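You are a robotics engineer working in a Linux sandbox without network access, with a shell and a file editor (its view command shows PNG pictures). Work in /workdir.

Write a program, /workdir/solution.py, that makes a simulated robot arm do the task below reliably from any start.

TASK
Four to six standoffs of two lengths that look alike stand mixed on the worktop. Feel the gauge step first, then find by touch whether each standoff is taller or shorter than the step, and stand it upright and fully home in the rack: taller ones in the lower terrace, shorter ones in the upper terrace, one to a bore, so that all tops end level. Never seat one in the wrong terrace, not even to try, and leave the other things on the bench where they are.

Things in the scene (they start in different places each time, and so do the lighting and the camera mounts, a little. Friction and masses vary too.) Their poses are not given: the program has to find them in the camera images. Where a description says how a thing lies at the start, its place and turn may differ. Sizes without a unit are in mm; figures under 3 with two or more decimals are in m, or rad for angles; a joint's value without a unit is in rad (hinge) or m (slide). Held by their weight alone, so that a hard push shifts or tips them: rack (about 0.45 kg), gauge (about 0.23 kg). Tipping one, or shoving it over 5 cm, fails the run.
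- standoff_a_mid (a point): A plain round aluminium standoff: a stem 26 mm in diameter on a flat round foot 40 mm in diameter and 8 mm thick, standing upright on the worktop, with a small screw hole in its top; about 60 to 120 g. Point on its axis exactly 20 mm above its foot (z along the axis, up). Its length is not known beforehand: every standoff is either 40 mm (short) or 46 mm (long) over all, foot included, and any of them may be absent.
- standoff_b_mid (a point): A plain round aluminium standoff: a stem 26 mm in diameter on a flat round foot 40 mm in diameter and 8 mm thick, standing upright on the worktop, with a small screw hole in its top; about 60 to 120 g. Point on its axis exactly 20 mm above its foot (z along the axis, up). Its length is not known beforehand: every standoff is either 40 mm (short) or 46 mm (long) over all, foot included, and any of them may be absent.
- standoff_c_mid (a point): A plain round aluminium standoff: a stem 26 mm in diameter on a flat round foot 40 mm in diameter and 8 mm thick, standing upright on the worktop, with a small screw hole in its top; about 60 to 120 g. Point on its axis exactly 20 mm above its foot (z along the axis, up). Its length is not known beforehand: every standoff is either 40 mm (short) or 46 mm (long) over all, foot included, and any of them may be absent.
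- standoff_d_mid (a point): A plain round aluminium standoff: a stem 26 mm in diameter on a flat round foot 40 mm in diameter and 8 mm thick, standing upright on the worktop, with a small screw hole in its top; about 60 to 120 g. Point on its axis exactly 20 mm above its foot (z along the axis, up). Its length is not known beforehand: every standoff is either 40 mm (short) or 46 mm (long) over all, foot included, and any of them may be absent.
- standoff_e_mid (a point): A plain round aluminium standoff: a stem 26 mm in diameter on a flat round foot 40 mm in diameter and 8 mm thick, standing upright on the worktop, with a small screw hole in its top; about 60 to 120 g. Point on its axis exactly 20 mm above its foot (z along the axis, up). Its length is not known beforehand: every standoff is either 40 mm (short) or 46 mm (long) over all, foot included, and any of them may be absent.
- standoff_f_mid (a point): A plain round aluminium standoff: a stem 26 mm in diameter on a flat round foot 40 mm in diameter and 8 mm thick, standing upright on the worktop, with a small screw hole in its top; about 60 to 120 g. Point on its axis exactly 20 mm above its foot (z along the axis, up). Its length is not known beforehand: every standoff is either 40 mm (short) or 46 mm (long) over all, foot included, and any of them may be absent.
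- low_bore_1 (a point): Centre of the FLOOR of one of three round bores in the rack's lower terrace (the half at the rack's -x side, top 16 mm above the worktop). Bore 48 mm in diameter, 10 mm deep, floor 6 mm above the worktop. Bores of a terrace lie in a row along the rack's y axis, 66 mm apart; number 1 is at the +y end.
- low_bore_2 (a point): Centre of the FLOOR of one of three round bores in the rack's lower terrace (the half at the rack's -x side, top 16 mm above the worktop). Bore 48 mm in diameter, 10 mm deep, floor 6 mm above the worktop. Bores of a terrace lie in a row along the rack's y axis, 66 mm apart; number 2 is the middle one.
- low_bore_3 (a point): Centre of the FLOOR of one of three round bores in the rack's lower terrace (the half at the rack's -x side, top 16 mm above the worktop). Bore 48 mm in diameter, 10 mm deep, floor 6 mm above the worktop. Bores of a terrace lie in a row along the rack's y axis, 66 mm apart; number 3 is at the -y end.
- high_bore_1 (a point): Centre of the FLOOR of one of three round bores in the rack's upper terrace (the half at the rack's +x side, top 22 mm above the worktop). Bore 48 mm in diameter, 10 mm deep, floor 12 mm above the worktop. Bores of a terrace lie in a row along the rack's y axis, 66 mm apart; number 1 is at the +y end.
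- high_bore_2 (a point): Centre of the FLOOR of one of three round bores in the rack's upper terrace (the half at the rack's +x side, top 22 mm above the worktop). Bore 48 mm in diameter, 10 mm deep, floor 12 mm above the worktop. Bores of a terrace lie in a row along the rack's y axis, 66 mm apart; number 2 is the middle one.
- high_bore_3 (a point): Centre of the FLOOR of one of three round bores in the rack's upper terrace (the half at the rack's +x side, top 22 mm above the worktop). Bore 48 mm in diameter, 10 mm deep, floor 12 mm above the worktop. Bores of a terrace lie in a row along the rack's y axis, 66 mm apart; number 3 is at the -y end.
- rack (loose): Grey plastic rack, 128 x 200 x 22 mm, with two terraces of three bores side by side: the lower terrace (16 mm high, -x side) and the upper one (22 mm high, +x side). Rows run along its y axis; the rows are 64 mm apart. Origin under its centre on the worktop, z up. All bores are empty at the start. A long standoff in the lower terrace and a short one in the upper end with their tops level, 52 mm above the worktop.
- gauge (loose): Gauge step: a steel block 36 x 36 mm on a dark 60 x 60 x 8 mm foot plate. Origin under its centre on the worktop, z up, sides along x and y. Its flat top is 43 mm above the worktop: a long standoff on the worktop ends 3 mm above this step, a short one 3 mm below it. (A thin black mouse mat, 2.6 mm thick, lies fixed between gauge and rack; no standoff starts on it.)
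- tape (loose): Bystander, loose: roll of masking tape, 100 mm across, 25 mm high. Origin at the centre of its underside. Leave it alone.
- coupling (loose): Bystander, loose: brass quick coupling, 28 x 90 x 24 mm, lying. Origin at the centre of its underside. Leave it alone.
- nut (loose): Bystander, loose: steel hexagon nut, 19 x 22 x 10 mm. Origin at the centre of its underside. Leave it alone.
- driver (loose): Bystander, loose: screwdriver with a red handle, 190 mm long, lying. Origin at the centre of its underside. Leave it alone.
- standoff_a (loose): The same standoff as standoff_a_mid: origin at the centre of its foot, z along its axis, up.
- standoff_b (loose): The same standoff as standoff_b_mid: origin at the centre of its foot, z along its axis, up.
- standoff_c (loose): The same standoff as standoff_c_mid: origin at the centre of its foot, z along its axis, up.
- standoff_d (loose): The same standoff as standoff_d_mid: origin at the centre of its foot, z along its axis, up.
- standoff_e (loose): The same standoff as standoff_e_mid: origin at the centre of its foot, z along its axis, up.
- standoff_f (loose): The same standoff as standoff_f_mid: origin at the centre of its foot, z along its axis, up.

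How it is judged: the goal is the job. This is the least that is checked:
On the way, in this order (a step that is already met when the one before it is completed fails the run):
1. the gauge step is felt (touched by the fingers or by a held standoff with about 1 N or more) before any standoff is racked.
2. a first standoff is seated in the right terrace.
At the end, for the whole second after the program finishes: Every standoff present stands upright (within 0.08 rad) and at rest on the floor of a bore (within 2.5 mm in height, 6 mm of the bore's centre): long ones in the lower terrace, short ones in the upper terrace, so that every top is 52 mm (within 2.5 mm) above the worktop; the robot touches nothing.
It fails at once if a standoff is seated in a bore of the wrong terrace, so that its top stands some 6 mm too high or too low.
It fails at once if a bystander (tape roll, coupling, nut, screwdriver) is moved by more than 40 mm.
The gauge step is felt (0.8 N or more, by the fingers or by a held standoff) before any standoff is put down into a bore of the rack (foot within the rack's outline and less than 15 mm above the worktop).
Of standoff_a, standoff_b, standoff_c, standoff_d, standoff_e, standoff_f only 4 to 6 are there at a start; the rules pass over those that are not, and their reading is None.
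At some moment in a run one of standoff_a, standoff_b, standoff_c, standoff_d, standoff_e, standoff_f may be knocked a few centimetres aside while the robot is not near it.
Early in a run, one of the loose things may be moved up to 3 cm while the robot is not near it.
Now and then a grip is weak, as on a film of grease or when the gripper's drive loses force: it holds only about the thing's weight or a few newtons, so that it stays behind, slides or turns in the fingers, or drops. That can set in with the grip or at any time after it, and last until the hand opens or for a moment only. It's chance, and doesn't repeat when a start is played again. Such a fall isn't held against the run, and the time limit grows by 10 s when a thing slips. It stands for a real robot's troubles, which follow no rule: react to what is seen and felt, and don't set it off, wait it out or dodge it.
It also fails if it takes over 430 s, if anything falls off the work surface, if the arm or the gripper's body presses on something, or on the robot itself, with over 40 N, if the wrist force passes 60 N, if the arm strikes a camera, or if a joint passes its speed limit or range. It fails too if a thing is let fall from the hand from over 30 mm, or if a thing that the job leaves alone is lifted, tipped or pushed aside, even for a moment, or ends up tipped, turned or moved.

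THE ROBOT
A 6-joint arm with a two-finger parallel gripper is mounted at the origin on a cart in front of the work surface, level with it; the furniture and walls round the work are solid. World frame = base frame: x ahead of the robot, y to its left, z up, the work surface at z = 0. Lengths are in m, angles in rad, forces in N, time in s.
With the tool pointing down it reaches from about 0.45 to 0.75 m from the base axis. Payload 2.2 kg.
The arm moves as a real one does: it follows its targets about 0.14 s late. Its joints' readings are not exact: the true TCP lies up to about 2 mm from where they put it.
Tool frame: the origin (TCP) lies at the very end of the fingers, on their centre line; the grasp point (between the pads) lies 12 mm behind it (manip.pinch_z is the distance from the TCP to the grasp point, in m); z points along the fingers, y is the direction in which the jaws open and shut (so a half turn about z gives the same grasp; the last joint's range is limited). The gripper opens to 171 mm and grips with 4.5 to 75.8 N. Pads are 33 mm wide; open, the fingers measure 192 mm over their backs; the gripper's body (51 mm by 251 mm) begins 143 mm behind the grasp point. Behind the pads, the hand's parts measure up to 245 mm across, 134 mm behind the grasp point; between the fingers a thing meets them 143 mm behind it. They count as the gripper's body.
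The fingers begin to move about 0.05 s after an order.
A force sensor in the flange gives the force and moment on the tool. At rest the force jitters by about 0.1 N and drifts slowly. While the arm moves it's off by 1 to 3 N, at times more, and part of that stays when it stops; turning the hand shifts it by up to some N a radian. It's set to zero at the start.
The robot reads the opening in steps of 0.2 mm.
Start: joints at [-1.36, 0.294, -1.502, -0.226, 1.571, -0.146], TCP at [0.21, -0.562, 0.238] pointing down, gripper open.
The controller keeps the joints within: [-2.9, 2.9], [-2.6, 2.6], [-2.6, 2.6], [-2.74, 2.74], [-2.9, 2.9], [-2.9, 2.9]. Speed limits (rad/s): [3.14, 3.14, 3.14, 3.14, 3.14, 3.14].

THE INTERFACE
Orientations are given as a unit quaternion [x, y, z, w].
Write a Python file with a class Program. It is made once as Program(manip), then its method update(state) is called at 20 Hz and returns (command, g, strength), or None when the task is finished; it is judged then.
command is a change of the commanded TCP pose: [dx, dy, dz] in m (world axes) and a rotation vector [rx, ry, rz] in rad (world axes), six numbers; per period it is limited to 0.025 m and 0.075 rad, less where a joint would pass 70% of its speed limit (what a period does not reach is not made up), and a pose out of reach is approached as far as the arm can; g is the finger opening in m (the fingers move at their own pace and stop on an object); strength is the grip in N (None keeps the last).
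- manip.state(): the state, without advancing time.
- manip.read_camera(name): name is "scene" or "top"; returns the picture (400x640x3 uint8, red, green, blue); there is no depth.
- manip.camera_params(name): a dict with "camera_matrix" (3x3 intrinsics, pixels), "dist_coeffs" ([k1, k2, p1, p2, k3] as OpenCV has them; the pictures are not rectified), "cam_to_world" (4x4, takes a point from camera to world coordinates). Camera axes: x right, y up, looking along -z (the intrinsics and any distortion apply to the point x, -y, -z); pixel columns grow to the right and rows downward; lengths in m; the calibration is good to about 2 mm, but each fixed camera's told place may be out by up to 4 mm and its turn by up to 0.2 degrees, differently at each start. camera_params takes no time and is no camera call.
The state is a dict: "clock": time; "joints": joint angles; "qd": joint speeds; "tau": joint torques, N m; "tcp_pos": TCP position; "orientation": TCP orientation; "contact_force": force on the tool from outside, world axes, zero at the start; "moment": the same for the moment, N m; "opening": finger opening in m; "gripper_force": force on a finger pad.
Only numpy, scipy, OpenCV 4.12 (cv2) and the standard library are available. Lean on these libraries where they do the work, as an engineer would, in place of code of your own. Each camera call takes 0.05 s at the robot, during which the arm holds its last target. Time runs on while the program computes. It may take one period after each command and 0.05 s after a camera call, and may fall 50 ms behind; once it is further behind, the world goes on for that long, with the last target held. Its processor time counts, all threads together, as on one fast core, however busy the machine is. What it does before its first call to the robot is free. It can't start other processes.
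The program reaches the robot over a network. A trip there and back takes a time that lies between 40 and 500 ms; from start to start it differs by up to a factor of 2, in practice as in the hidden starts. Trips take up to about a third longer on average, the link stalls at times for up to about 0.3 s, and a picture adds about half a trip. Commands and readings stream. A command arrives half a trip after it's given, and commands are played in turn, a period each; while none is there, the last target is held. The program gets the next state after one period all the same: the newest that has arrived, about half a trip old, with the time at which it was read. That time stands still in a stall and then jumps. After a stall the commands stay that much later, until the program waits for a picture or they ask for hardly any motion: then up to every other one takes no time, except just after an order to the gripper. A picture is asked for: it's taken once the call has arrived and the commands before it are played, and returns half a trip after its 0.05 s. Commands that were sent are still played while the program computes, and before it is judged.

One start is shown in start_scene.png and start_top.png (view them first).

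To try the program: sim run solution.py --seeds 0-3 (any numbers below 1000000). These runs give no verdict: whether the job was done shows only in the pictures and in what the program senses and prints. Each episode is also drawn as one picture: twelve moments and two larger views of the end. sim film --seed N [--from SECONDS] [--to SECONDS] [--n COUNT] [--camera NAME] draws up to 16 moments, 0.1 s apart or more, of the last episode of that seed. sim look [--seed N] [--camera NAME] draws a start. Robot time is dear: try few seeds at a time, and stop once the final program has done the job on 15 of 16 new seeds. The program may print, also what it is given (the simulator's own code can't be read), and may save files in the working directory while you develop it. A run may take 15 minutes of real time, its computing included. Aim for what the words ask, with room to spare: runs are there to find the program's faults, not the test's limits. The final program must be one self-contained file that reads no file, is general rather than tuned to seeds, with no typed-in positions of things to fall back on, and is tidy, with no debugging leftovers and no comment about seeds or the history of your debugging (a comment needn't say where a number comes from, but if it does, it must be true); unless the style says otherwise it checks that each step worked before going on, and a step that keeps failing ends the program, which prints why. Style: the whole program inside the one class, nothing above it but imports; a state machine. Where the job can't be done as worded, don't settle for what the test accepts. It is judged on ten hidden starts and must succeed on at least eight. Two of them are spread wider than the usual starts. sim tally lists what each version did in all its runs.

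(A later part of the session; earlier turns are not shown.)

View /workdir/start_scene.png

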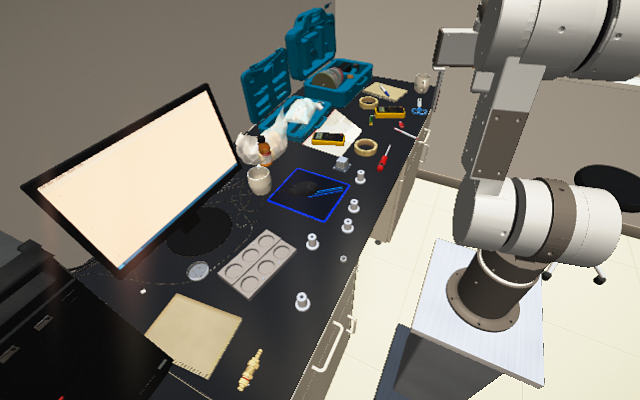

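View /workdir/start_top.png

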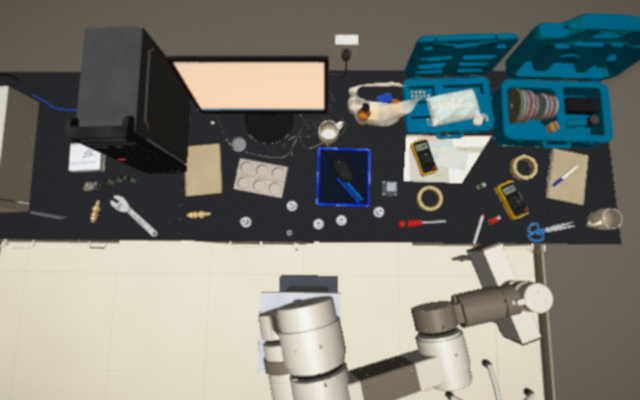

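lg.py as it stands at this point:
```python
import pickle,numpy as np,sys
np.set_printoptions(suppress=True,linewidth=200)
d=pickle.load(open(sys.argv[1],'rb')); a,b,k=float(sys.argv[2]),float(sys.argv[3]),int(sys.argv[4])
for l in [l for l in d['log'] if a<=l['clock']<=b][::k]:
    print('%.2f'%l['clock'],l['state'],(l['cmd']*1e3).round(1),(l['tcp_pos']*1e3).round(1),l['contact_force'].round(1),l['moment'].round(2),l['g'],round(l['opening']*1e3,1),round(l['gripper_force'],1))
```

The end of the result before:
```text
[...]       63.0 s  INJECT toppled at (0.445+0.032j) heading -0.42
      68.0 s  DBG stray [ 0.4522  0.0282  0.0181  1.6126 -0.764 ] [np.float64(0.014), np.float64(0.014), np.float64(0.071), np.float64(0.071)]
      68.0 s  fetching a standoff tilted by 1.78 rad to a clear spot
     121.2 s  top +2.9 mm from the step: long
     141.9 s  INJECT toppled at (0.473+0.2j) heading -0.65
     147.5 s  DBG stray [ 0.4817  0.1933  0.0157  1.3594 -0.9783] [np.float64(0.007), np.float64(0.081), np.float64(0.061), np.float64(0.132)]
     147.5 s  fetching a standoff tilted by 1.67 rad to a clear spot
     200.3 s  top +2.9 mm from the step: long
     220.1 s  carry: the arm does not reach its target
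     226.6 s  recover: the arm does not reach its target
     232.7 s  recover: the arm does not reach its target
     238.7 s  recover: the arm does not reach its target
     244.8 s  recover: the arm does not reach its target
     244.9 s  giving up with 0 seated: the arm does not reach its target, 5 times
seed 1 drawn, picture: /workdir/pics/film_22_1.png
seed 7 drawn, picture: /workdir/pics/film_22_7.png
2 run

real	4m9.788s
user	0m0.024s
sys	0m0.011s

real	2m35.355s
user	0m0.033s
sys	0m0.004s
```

```bash
cd /workdir; sim film --seed 5 --from 92 --to 124 --n 16 --camera scene; sim film --seed 6 --from 185.0 --to 186.8 --n 12 --camera scene; ls -t data | head -5
```

```text
picture: /workdir/pics/part_0_5.png
picture: /workdir/pics/part_1_6.png
r_1799224055141.pkl
r_1799223805476.pkl
r_1799223171977.pkl
r_1799223171961.pkl
r_1799223171994.pkl
```

View /workdir/pics/part_0_5.png

View /workdir/pics/part_1_6.png

```bash
cd /workdir; python3 lg.py data/r_1799223805476.pkl 191 236 8; python3 - <<'E'
import pickle,cv2,numpy as np
d=pickle.load(open('data/r_1799223805476.pkl','rb'))
cv2.imwrite('pics/a.png',np.vstack([np.hstack([cv2.resize(p['top'][165:245,230:350],None,fx=5,fy=5,interpolation=cv2.INTER_CUBIC),cv2.resize(p['scene'][200:300,220:370],None,fx=4,fy=4,interpolation=cv2.INTER_CUBIC)]) for t,p,_,_ in d['pics'][3:6]])[...,::-1])
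E
```

View /workdir/pics/a.png

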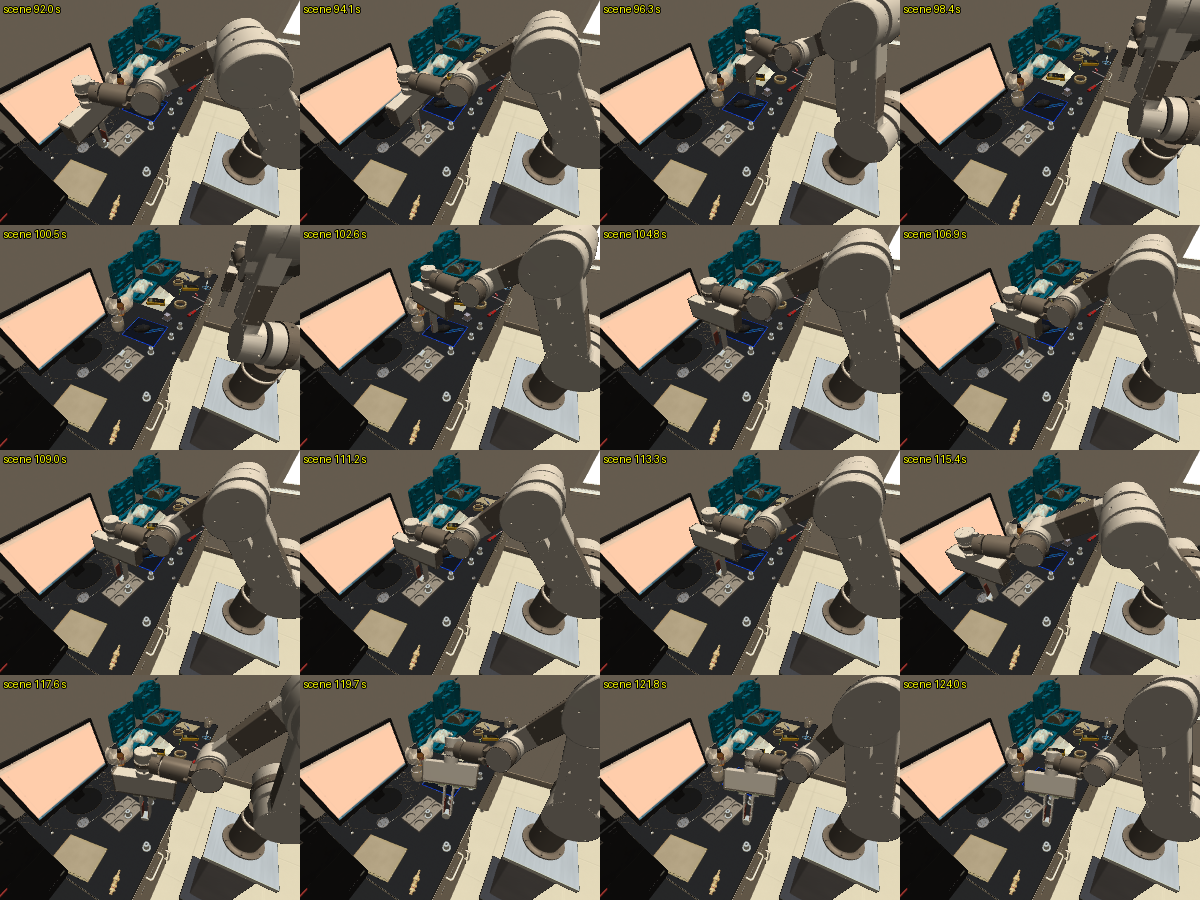

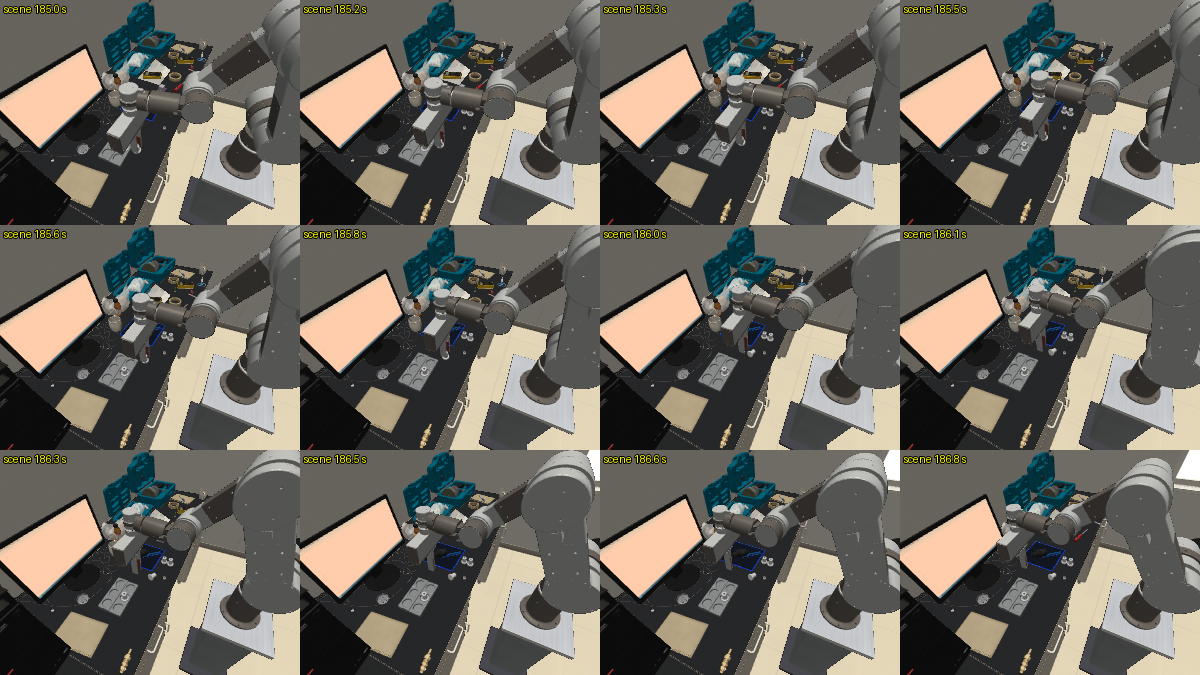

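```text
191.07 fetch [ 220.1 -470.   140. ] [ 220.3 -470.   140.3] [-3.8 -0.5 -0. ] [ 0.01  0.12 -0.09] 0.0 0.5 0.0
193.53 fetch [ 266.1 -440.5  135.9] [ 220. -470.  140.] [-3.9 -0.6 -0.2] [ 0.01  0.12 -0.09] 0.0 0.5 0.0
193.95 fetch [ 365.6 -347.3  125.8] [ 241.5 -456.4  137.2] [-4.2 -1.1  0.2] [ 0.02  0.13 -0.09] 0.0 0.5 0.0
194.36 fetch [ 437.4 -228.5  115.5] [ 332.3 -384.   129.1] [-5.4 -2.5 -0.2] [-0.06  0.13 -0.14] 0.0 0.5 0.0
194.77 fetch [473.4 -95.2 105.2] [ 400.8 -298.   121.1] [-4.1 -2.7 -0.1] [-0.07  0.13 -0.16] 0.0 0.5 0.0
195.18 fetch [476.9 -25.7 100.1] [ 458.7 -168.7  110.8] [-5.2 -4.2 -0.3] [-0.08  0.12 -0.2 ] 0.0 0.5 0.0
195.57 fetch [476.9 -24.9 100. ] [476.8 -50.  101.9] [-3.9 -3.3  0. ] [ 0.04  0.12 -0.21] 0.0 0.5 0.0
195.97 fetch [476.9 -24.9 100. ] [477.  -25.5 100.2] [-4.3 -4.8 -0.1] [-0.11  0.15 -0.23] 0.0 0.5 0.0
196.38 fetch [476.9 -24.9 100. ] [476.9 -25.1 100.1] [-4.2 -4.6 -0.2] [-0.1   0.15 -0.22] 0.044 0.5 0.0
196.76 fetch [476.9 -24.9 100. ] [476.9 -24.9 100. ] [-4.4 -4.4 -0.1] [-0.1   0.15 -0.22] 0.044 39.2 0.0
197.15 fetch [476.9 -24.9  81.4] [476.9 -24.9 100. ] [-4.4 -4.4 -0.1] [-0.1   0.15 -0.22] 0.044 43.9 0.0
197.57 fetch [476.9 -24.9  54.1] [476.8 -24.9  87.1] [-4.9 -4.9 -0.1] [-0.1   0.16 -0.23] 0.044 43.9 0.0
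197.97 fetch [476.9 -24.9  52. ] [476.9 -24.9  62.7] [-5.2 -4.7 -0.5] [-0.1   0.17 -0.23] 0.044 43.9 0.0
198.36 fetch [476.9 -24.9  52. ] [477.3 -25.   52.5] [-4.8 -4.8 -0.2] [-0.1   0.15 -0.24] 0.044 43.9 0.0
198.78 fetch [476.9 -24.9  48.4] [476.9 -25.   52.1] [-4.7 -4.4 -0.3] [-0.1   0.16 -0.22] 0.044 43.9 0.0
199.14 fetch [476.9 -24.9  44.8] [476.8 -24.9  49.8] [-4.6 -4.2  0.1] [-0.1   0.14 -0.22] 0.044 43.9 0.0
199.56 fetch [476.9 -24.9  41.2] [476.8 -24.9  46.2] [-4.2 -4.  -0.3] [-0.09  0.15 -0.21] 0.044 43.9 0.0
199.94 fetch [476.9 -24.9  37.6] [476.9 -24.9  42.7] [-4.3 -4.4 -0.2] [-0.1   0.15 -0.21] 0.044 43.9 0.0
200.36 fetch [476.9 -24.9  34. ] [476.9 -24.9  39. ] [-4.3 -3.6  0.1] [-0.09  0.13 -0.2 ] 0.044 43.9 0.0
200.78 fetch [476.9 -24.9  30.4] [476.9 -24.9  35.2] [-4.3 -4.   0.1] [-0.1   0.14 -0.2 ] 0.044 43.9 0.0
201.16 fetch [476.9 -24.9  26.8] [476.9 -24.9  31.8] [-4.1 -4.2  0.2] [-0.1   0.14 -0.21] 0.044 43.9 0.0
201.57 fetch [476.9 -24.9  23.2] [476.9 -24.9  28. ] [-4.6 -4.6  0.1] [-0.11  0.16 -0.23] 0.044 43.9 0.0
201.95 fetch [476.9 -24.9  19.6] [476.9 -24.9  24.6] [-4.5 -4.7  0.4] [-0.11  0.14 -0.22] 0.044 43.9 0.0
202.35 fetch [476.9 -24.9  16. ] [476.9 -24.9  21. ] [-4.6 -3.8 -0.1] [-0.08  0.15 -0.21] 0.044 43.9 0.0
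202.78 fetch [476.9 -24.9  12.4] [476.9 -24.9  17.2] [-4.4 -4.1 -0.1] [-0.09  0.15 -0.22] 0.044 43.9 0.0
203.18 fetch [476.9 -24.9   8.8] [476.9 -24.9  13.6] [-4.4 -4.6  0.4] [-0.11  0.14 -0.22] 0.044 43.9 0.0
203.57 fetch [476.9 -24.9   6.8] [476.9 -24.9  10. ] [-4.6 -4.1 -0. ] [-0.1   0.15 -0.21] 0.044 43.9 0.0
203.94 fetch [476.9 -24.9   6.8] [476.7 -24.9   6.9] [-4.9 -4.3 -0.2] [-0.11  0.15 -0.22] 0.044 43.9 0.0
204.38 fetch [476.9 -24.9   6.8] [476.9 -25.    6.8] [-5.  -4.6  0.3] [-0.13  0.15 -0.24] 0.044 43.9 0.0
204.77 fetch [476.9 -24.9   6.8] [476.9 -25.    6.8] [-5.  -4.6  0.5] [-0.12  0.15 -0.23] 0.044 43.9 0.0
205.09 fetch [476.9 -24.9   6.8] [476.8 -24.9   6.8] [-4.6 -4.3  0.4] [-0.12  0.15 -0.23] 0.0 43.9 0.0
205.57 stand_up [476.9 -24.9   6.9] [476.8 -24.9   6.7] [-4.8 -4.6  0.2] [-0.14  0.12 -0.24] 0.0 25.7 16.0
205.91 stand_up [476.9 -24.9  24.1] [476.8 -25.    6.7] [-4.9 -4.6  0.4] [-0.13  0.13 -0.24] 0.0 25.7 16.0
206.34 stand_up [476.9 -24.9  48.6] [475.6 -24.7  14.7] [-4.9 -4.5 -1.8] [-0.09  0.19 -0.24] 0.0 25.7 16.0
206.77 stand_up [476.9 -24.9  72. ] [476.7 -24.9  41.4] [-4.8 -4.4 -2.1] [-0.07  0.17 -0.23] 0.0 25.7 16.0
207.16 stand_up [476.9 -24.9  75. ] [476.7 -24.9  65.2] [-4.3 -3.8 -1.5] [-0.07  0.17 -0.2 ] 0.0 25.7 16.0
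207.57 stand_up [474.9 -23.9  75. ] [476.4 -24.9  74.4] [-4.6 -4.2 -1.4] [-0.09  0.17 -0.22] 0.0 25.7 16.0
207.95 stand_up [436.3   9.3  75. ] [476.8 -25.   75.1] [-3.5 -4.4 -1.7] [-0.09  0.11 -0.2 ] 0.0 25.7 16.0
208.33 stand_up [433.5  65.3  75. ] [448.4  -5.3  75.3] [-3.9 -5.7 -1.4] [-0.15  0.18 -0.23] 0.0 25.7 16.0
208.75 stand_up [435.  70.  75.] [431.3  50.8  75.6] [-4.1 -5.  -1.5] [-0.11  0.2  -0.26] 0.0 25.7 16.0
209.18 stand_up [435.3  68.   75. ] [434.9  69.6  75. ] [-3.  -5.9 -1.3] [-0.14  0.12 -0.24] 0.0 25.7 16.0
209.54 stand_up [436.7  59.4  75. ] [435.   69.9  75. ] [-3.2 -5.7 -1.6] [-0.13  0.14 -0.24] 0.0 25.7 16.0
209.93 stand_up [436.7  59.4  74.4] [436.7  59.6  75. ] [-3.  -5.5 -1.1] [-0.17  0.11 -0.23] 0.0 25.7 16.0
210.38 stand_up [436.7  59.4  49.7] [436.7  59.5  74.8] [-3.  -5.  -0.4] [-0.15  0.11 -0.21] 0.0 25.7 16.0
210.77 stand_up [436.7  59.4  25. ] [436.1  59.5  56. ] [-3.8 -5.4 -1.4] [-0.12  0.16 -0.23] 0.0 25.7 16.0
211.09 stand_up [436.7  59.4  24.4] [437.2  59.3  35. ] [-3.4 -5.5 -1.1] [-0.15  0.11 -0.23] 0.0 25.7 16.0
211.54 stand_up [436.7  59.4  22.8] [437.2  59.3  24.9] [-3.2 -5.7 -1.4] [-0.15  0.13 -0.23] 0.0 25.7 16.0
211.97 stand_up [436.7  59.4  19.6] [436.9  59.4  23.7] [-3.4 -5.3 -1.5] [-0.13  0.14 -0.23] 0.0 25.7 16.0
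212.38 stand_up [436.7  59.4  16.4] [436.7  59.4  20.3] [-2.8 -5.7 -1.1] [-0.15  0.11 -0.23] 0.0 25.7 16.0
212.73 stand_up [436.7  59.4  13.2] [436.7  59.4  17.5] [-3.1 -5.6 -0.7] [-0.15  0.1  -0.22] 0.0 25.7 16.0
213.18 stand_up [436.7  59.4  10. ] [436.7  59.4  13.9] [-3.  -4.8 -1.2] [-0.13  0.1  -0.2 ] 0.0 25.7 16.0
213.53 stand_up [436.7  59.4   6.8] [436.7  59.4  11.3] [-3.5 -5.3 -1.3] [-0.14  0.13 -0.24] 0.0 25.7 16.0
213.94 stand_up [436.7  59.4   3.6] [436.8  59.4   8.2] [-2.8 -5.3 -1. ] [-0.14  0.11 -0.22] 0.0 25.7 16.0
214.37 stand_up [436.7  59.4   6.1] [438.5  59.3   6.3] [-7.6 -5.6 12.2] [-0.04  1.2  -0.23] 0.0 25.7 16.0
214.78 stand_up [436.7  59.4   7. ] [441.2  59.4   6.1] [-4.5 -4.8 18.2] [ 0.08  0.42 -0.2 ] 0.0 25.7 16.0
215.14 stand_up [436.7  59.4   7. ] [436.6  59.5   6.7] [-2.6 -5.6 -0.7] [-0.14  0.02 -0.21] 0.04 25.7 16.0
215.49 stand_up [436.7  59.4   7. ] [436.5  59.5   6.8] [-2.6 -5.5 -0.9] [-0.12  0.11 -0.21] 0.04 31.7 0.0
215.97 stand_up [436.6  59.8   8. ] [436.6  59.5   7. ] [-2.7 -5.6 -0.9] [-0.13  0.11 -0.21] 0.04 40.1 0.0
216.22 stand_up [436.5  60.7  10.3] [436.2  59.7   6.8] [-3.  -5.3 -0.7] [-0.1   0.13 -0.23] 0.04 40.1 0.0
216.69 stand_up [436.3  61.7  12.7] [435.8  60.3   8.3] [-3.6 -5.1 -1.3] [-0.34  0.14 -0.2 ] 0.04 40.1 0.0
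217.18 stand_up [436.2  62.7  15. ] [435.5  61.   11. ] [-3.6 -5.3 -1.7] [-0.71  0.09 -0.17] 0.04 40.1 0.0
217.57 stand_up [436.1  63.2  16.2] [435.6  61.8  13.8] [-3.6 -4.3 -2.1] [-0.97  0.05 -0.12] 0.04 40.1 0.0
217.96 stand_up [436.1  63.2  16.2] [435.5  62.2  15.5] [-3.3 -4.5 -2.5] [-1.22  0.02 -0.1 ] 0.04 40.1 0.0
218.35 stand_up [436.1  63.2  16.2] [435.9  63.3  16.2] [-3.5 -3.8 -2.2] [-1.21  0.03 -0.09] 0.0 40.1 0.0
218.62 stand_up [436.1  63.2  16.2] [436.   63.3  16.2] [-3.3 -4.  -2.2] [-1.22  0.02 -0.08] 0.0 37.2 0.0
219.17 stand_up [436.1  63.2  18.6] [436.1  63.2  16.2] [-3.6 -4.  -2. ] [-1.16  0.07 -0.05] 0.0 25.6 16.0
219.51 stand_up [436.1  63.2  42.4] [436.   63.3  16.2] [-3.1 -4.  -1.9] [-1.22 -0.01 -0.11] 0.0 25.6 16.0
219.95 stand_up [436.1  63.2  50.3] [436.3  63.   32.4] [-3.4 -4.  -2.7] [-1.4  -0.02 -0.11] 0.0 25.6 16.0
220.35 stand_up [436.1  63.2  50.3] [436.5  63.   50.1] [-3.6 -4.3 -2.5] [-1.39  0.   -0.1 ] 0.0 25.6 16.0
220.78 stand_up [436.1  63.4  50.4] [435.9  63.3  50.1] [-3.8 -4.3 -3. ] [-1.4   0.01 -0.09] 0.0 25.6 16.0
221.18 stand_up [436.   63.9  50.7] [436.3  62.8  50.3] [-3.4 -4.7 -3.1] [-1.4   0.01 -0.1 ] 0.0 25.6 16.0
221.57 stand_up [435.9  64.5  51. ] [436.1  63.9  50.9] [-3.8 -4.3 -2.4] [-1.09  0.04 -0.12] 0.0 25.6 16.0
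221.93 stand_up [435.8  65.   51.3] [436.2  64.4  51.4] [-3.7 -5.8 -2.5] [-0.86  0.06 -0.18] 0.0 25.6 16.0
222.36 stand_up [435.7  65.6  51.6] [436.4  65.4  52.3] [-3.6 -5.8 -1.5] [-0.51  0.1  -0.22] 0.0 25.6 16.0
222.78 stand_up [435.6  66.1  51.9] [436.4  66.5  52.7] [-3.  -5.9 -1.8] [-0.13  0.14 -0.24] 0.0 25.6 16.0
223.15 stand_up [435.5  66.7  52.2] [435.2  67.3  52.1] [-2.8 -6.1 -1.2] [ 0.2   0.17 -0.27] 0.0 25.6 16.0
223.53 stand_up [435.4  67.2  52.5] [435.4  68.2  52.4] [-3.7 -6.4  0.2] [ 0.53  0.19 -0.3 ] 0.0 25.6 16.0
223.93 stand_up [435.4  67.5  52.7] [435.   68.8  52.1] [-3.1 -6.5  0.3] [ 0.87  0.19 -0.3 ] 0.0 25.6 16.0
224.37 stand_up [435.4  67.5  52.7] [434.9  68.6  52.2] [-2.9 -6.   0.3] [ 1.17  0.2  -0.29] 0.0 25.6 16.0
224.72 stand_up [435.4  67.5  50.8] [435.4  67.5  52.7] [-3.1 -5.8  0.3] [ 1.18  0.21 -0.29] 0.0 25.6 16.0
225.18 stand_up [435.4  67.5  50.7] [435.2  67.5  51.4] [-3.2 -6.1  0.9] [ 1.18  0.2  -0.3 ] 0.0 25.6 16.0
225.57 stand_up [435.4  67.5  47.5] [435.6  67.6  50.8] [-3.4 -5.5  0.6] [ 1.18  0.2  -0.29] 0.0 25.6 16.0
225.94 stand_up [435.4  67.5  44.3] [435.4  67.6  48.5] [-3.3 -6.2  0.2] [ 1.19  0.21 -0.29] 0.0 25.6 16.0
226.36 stand_up [435.4  67.5  41.1] [435.4  67.5  45.3] [-3.3 -6.2  0.7] [ 1.17  0.2  -0.29] 0.0 25.6 16.0
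226.77 stand_up [435.4  67.5  37.9] [435.4  67.5  42. ] [-3.4 -6.4  0.8] [ 1.18  0.2  -0.31] 0.0 25.6 16.0
227.16 stand_up [435.4  67.5  34.7] [435.4  67.5  38.9] [-3.1 -5.8  0.7] [ 1.18  0.21 -0.29] 0.0 25.6 16.0
227.55 stand_up [435.4  67.5  31.5] [435.4  67.5  35.8] [-2.7 -6.6  0.5] [ 1.18  0.2  -0.31] 0.0 25.6 16.0
227.95 stand_up [435.4  67.5  28.3] [435.4  67.5  32.6] [-3.1 -6.3  1.4] [ 1.15  0.17 -0.3 ] 0.0 25.6 16.0
228.37 stand_up [435.4  67.5  27.7] [435.6  67.5  29.4] [-3.9 -5.5  2.4] [ 0.93  0.25 -0.37] 0.0 25.6 16.0
228.78 stand_up [435.4  67.5  29.7] [436.6  67.1  29.1] [-5.9 -4.7  8.5] [-0.11  0.44 -0.65] 0.0 25.6 16.0
229.17 stand_up [435.4  67.5  29.7] [435.6  67.4  29.3] [-3.2 -6.4  2.7] [ 0.77  0.05 -0.24] 0.04 25.6 16.0
229.57 stand_up [435.4  67.5  29.7] [435.1  67.5  29.4] [-3.3 -6.5  1.6] [ 0.98  0.19 -0.32] 0.04 26.1 1.5
229.95 stand_up [435.4  67.5  47.4] [435.2  67.6  29.5] [-3.3 -6.5  1.3] [ 1.    0.18 -0.32] 0.04 39.9 0.0
230.33 stand_up [435.4  67.5  89.1] [434.2  67.1  32.4] [-2.9 -6.4 -0.1] [ 1.08  0.19 -0.29] 0.04 40.1 0.0
230.75 stand_up [435.4  67.5  90. ] [435.1  67.4  78.8] [-4.  -5.9  1.3] [ 0.98  0.19 -0.3 ] 0.04 40.1 0.0
231.16 stand_up [435.4  67.5  90. ] [434.9  67.3  89.6] [-3.3 -5.8  1.3] [ 1.01  0.18 -0.3 ] 0.04 40.1 0.0
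231.57 survey [444.8  28.2  93.3] [435.3  67.4  89.8] [-3.3 -5.8  1.4] [ 1.01  0.18 -0.3 ] 0.0 40.1 0.0
231.97 survey [ 450.6 -103.3  103.9] [441.4  45.2  91.7] [-4.8 -4.4  0.5] [ 1.14  0.19 -0.31] 0.0 1.0 0.0
232.34 survey [ 417.3 -236.7  115. ] [453.1 -62.5 100.7] [-4.2 -4.1  1.3] [ 0.9  -0.03 -0.23] 0.0 0.5 0.0
232.77 survey [ 347.7 -355.2  126.1] [ 427.9 -204.6  111.5] [-5.3 -1.9 -1.6] [ 0.77 -0.13 -0.23] 0.0 0.5 0.0
233.11 survey [ 253.2 -447.   136.7] [ 378.6 -310.1  121.2] [-4.4 -2.9 -0. ] [ 0.41 -0.14 -0.18] 0.0 0.5 0.0
233.57 survey [ 220. -470.  140.] [ 279.8 -424.3  133.4] [-3.5 -1.2 -0.6] [ 0.11  0.04 -0.13] 0.0 0.5 0.0
233.97 survey [ 220. -470.  140.] [ 220.6 -468.5  139.6] [-4.1 -0.9 -0.6] [-0.02  0.17 -0.09] 0.0 0.5 0.0
234.38 feel_standoff [ 220.1 -470.   140. ] [ 220.3 -469.6  139.9] [-3.5  0.  -0.7] [ 0.05  0.09 -0.11] 0.0 0.5 0.0
```

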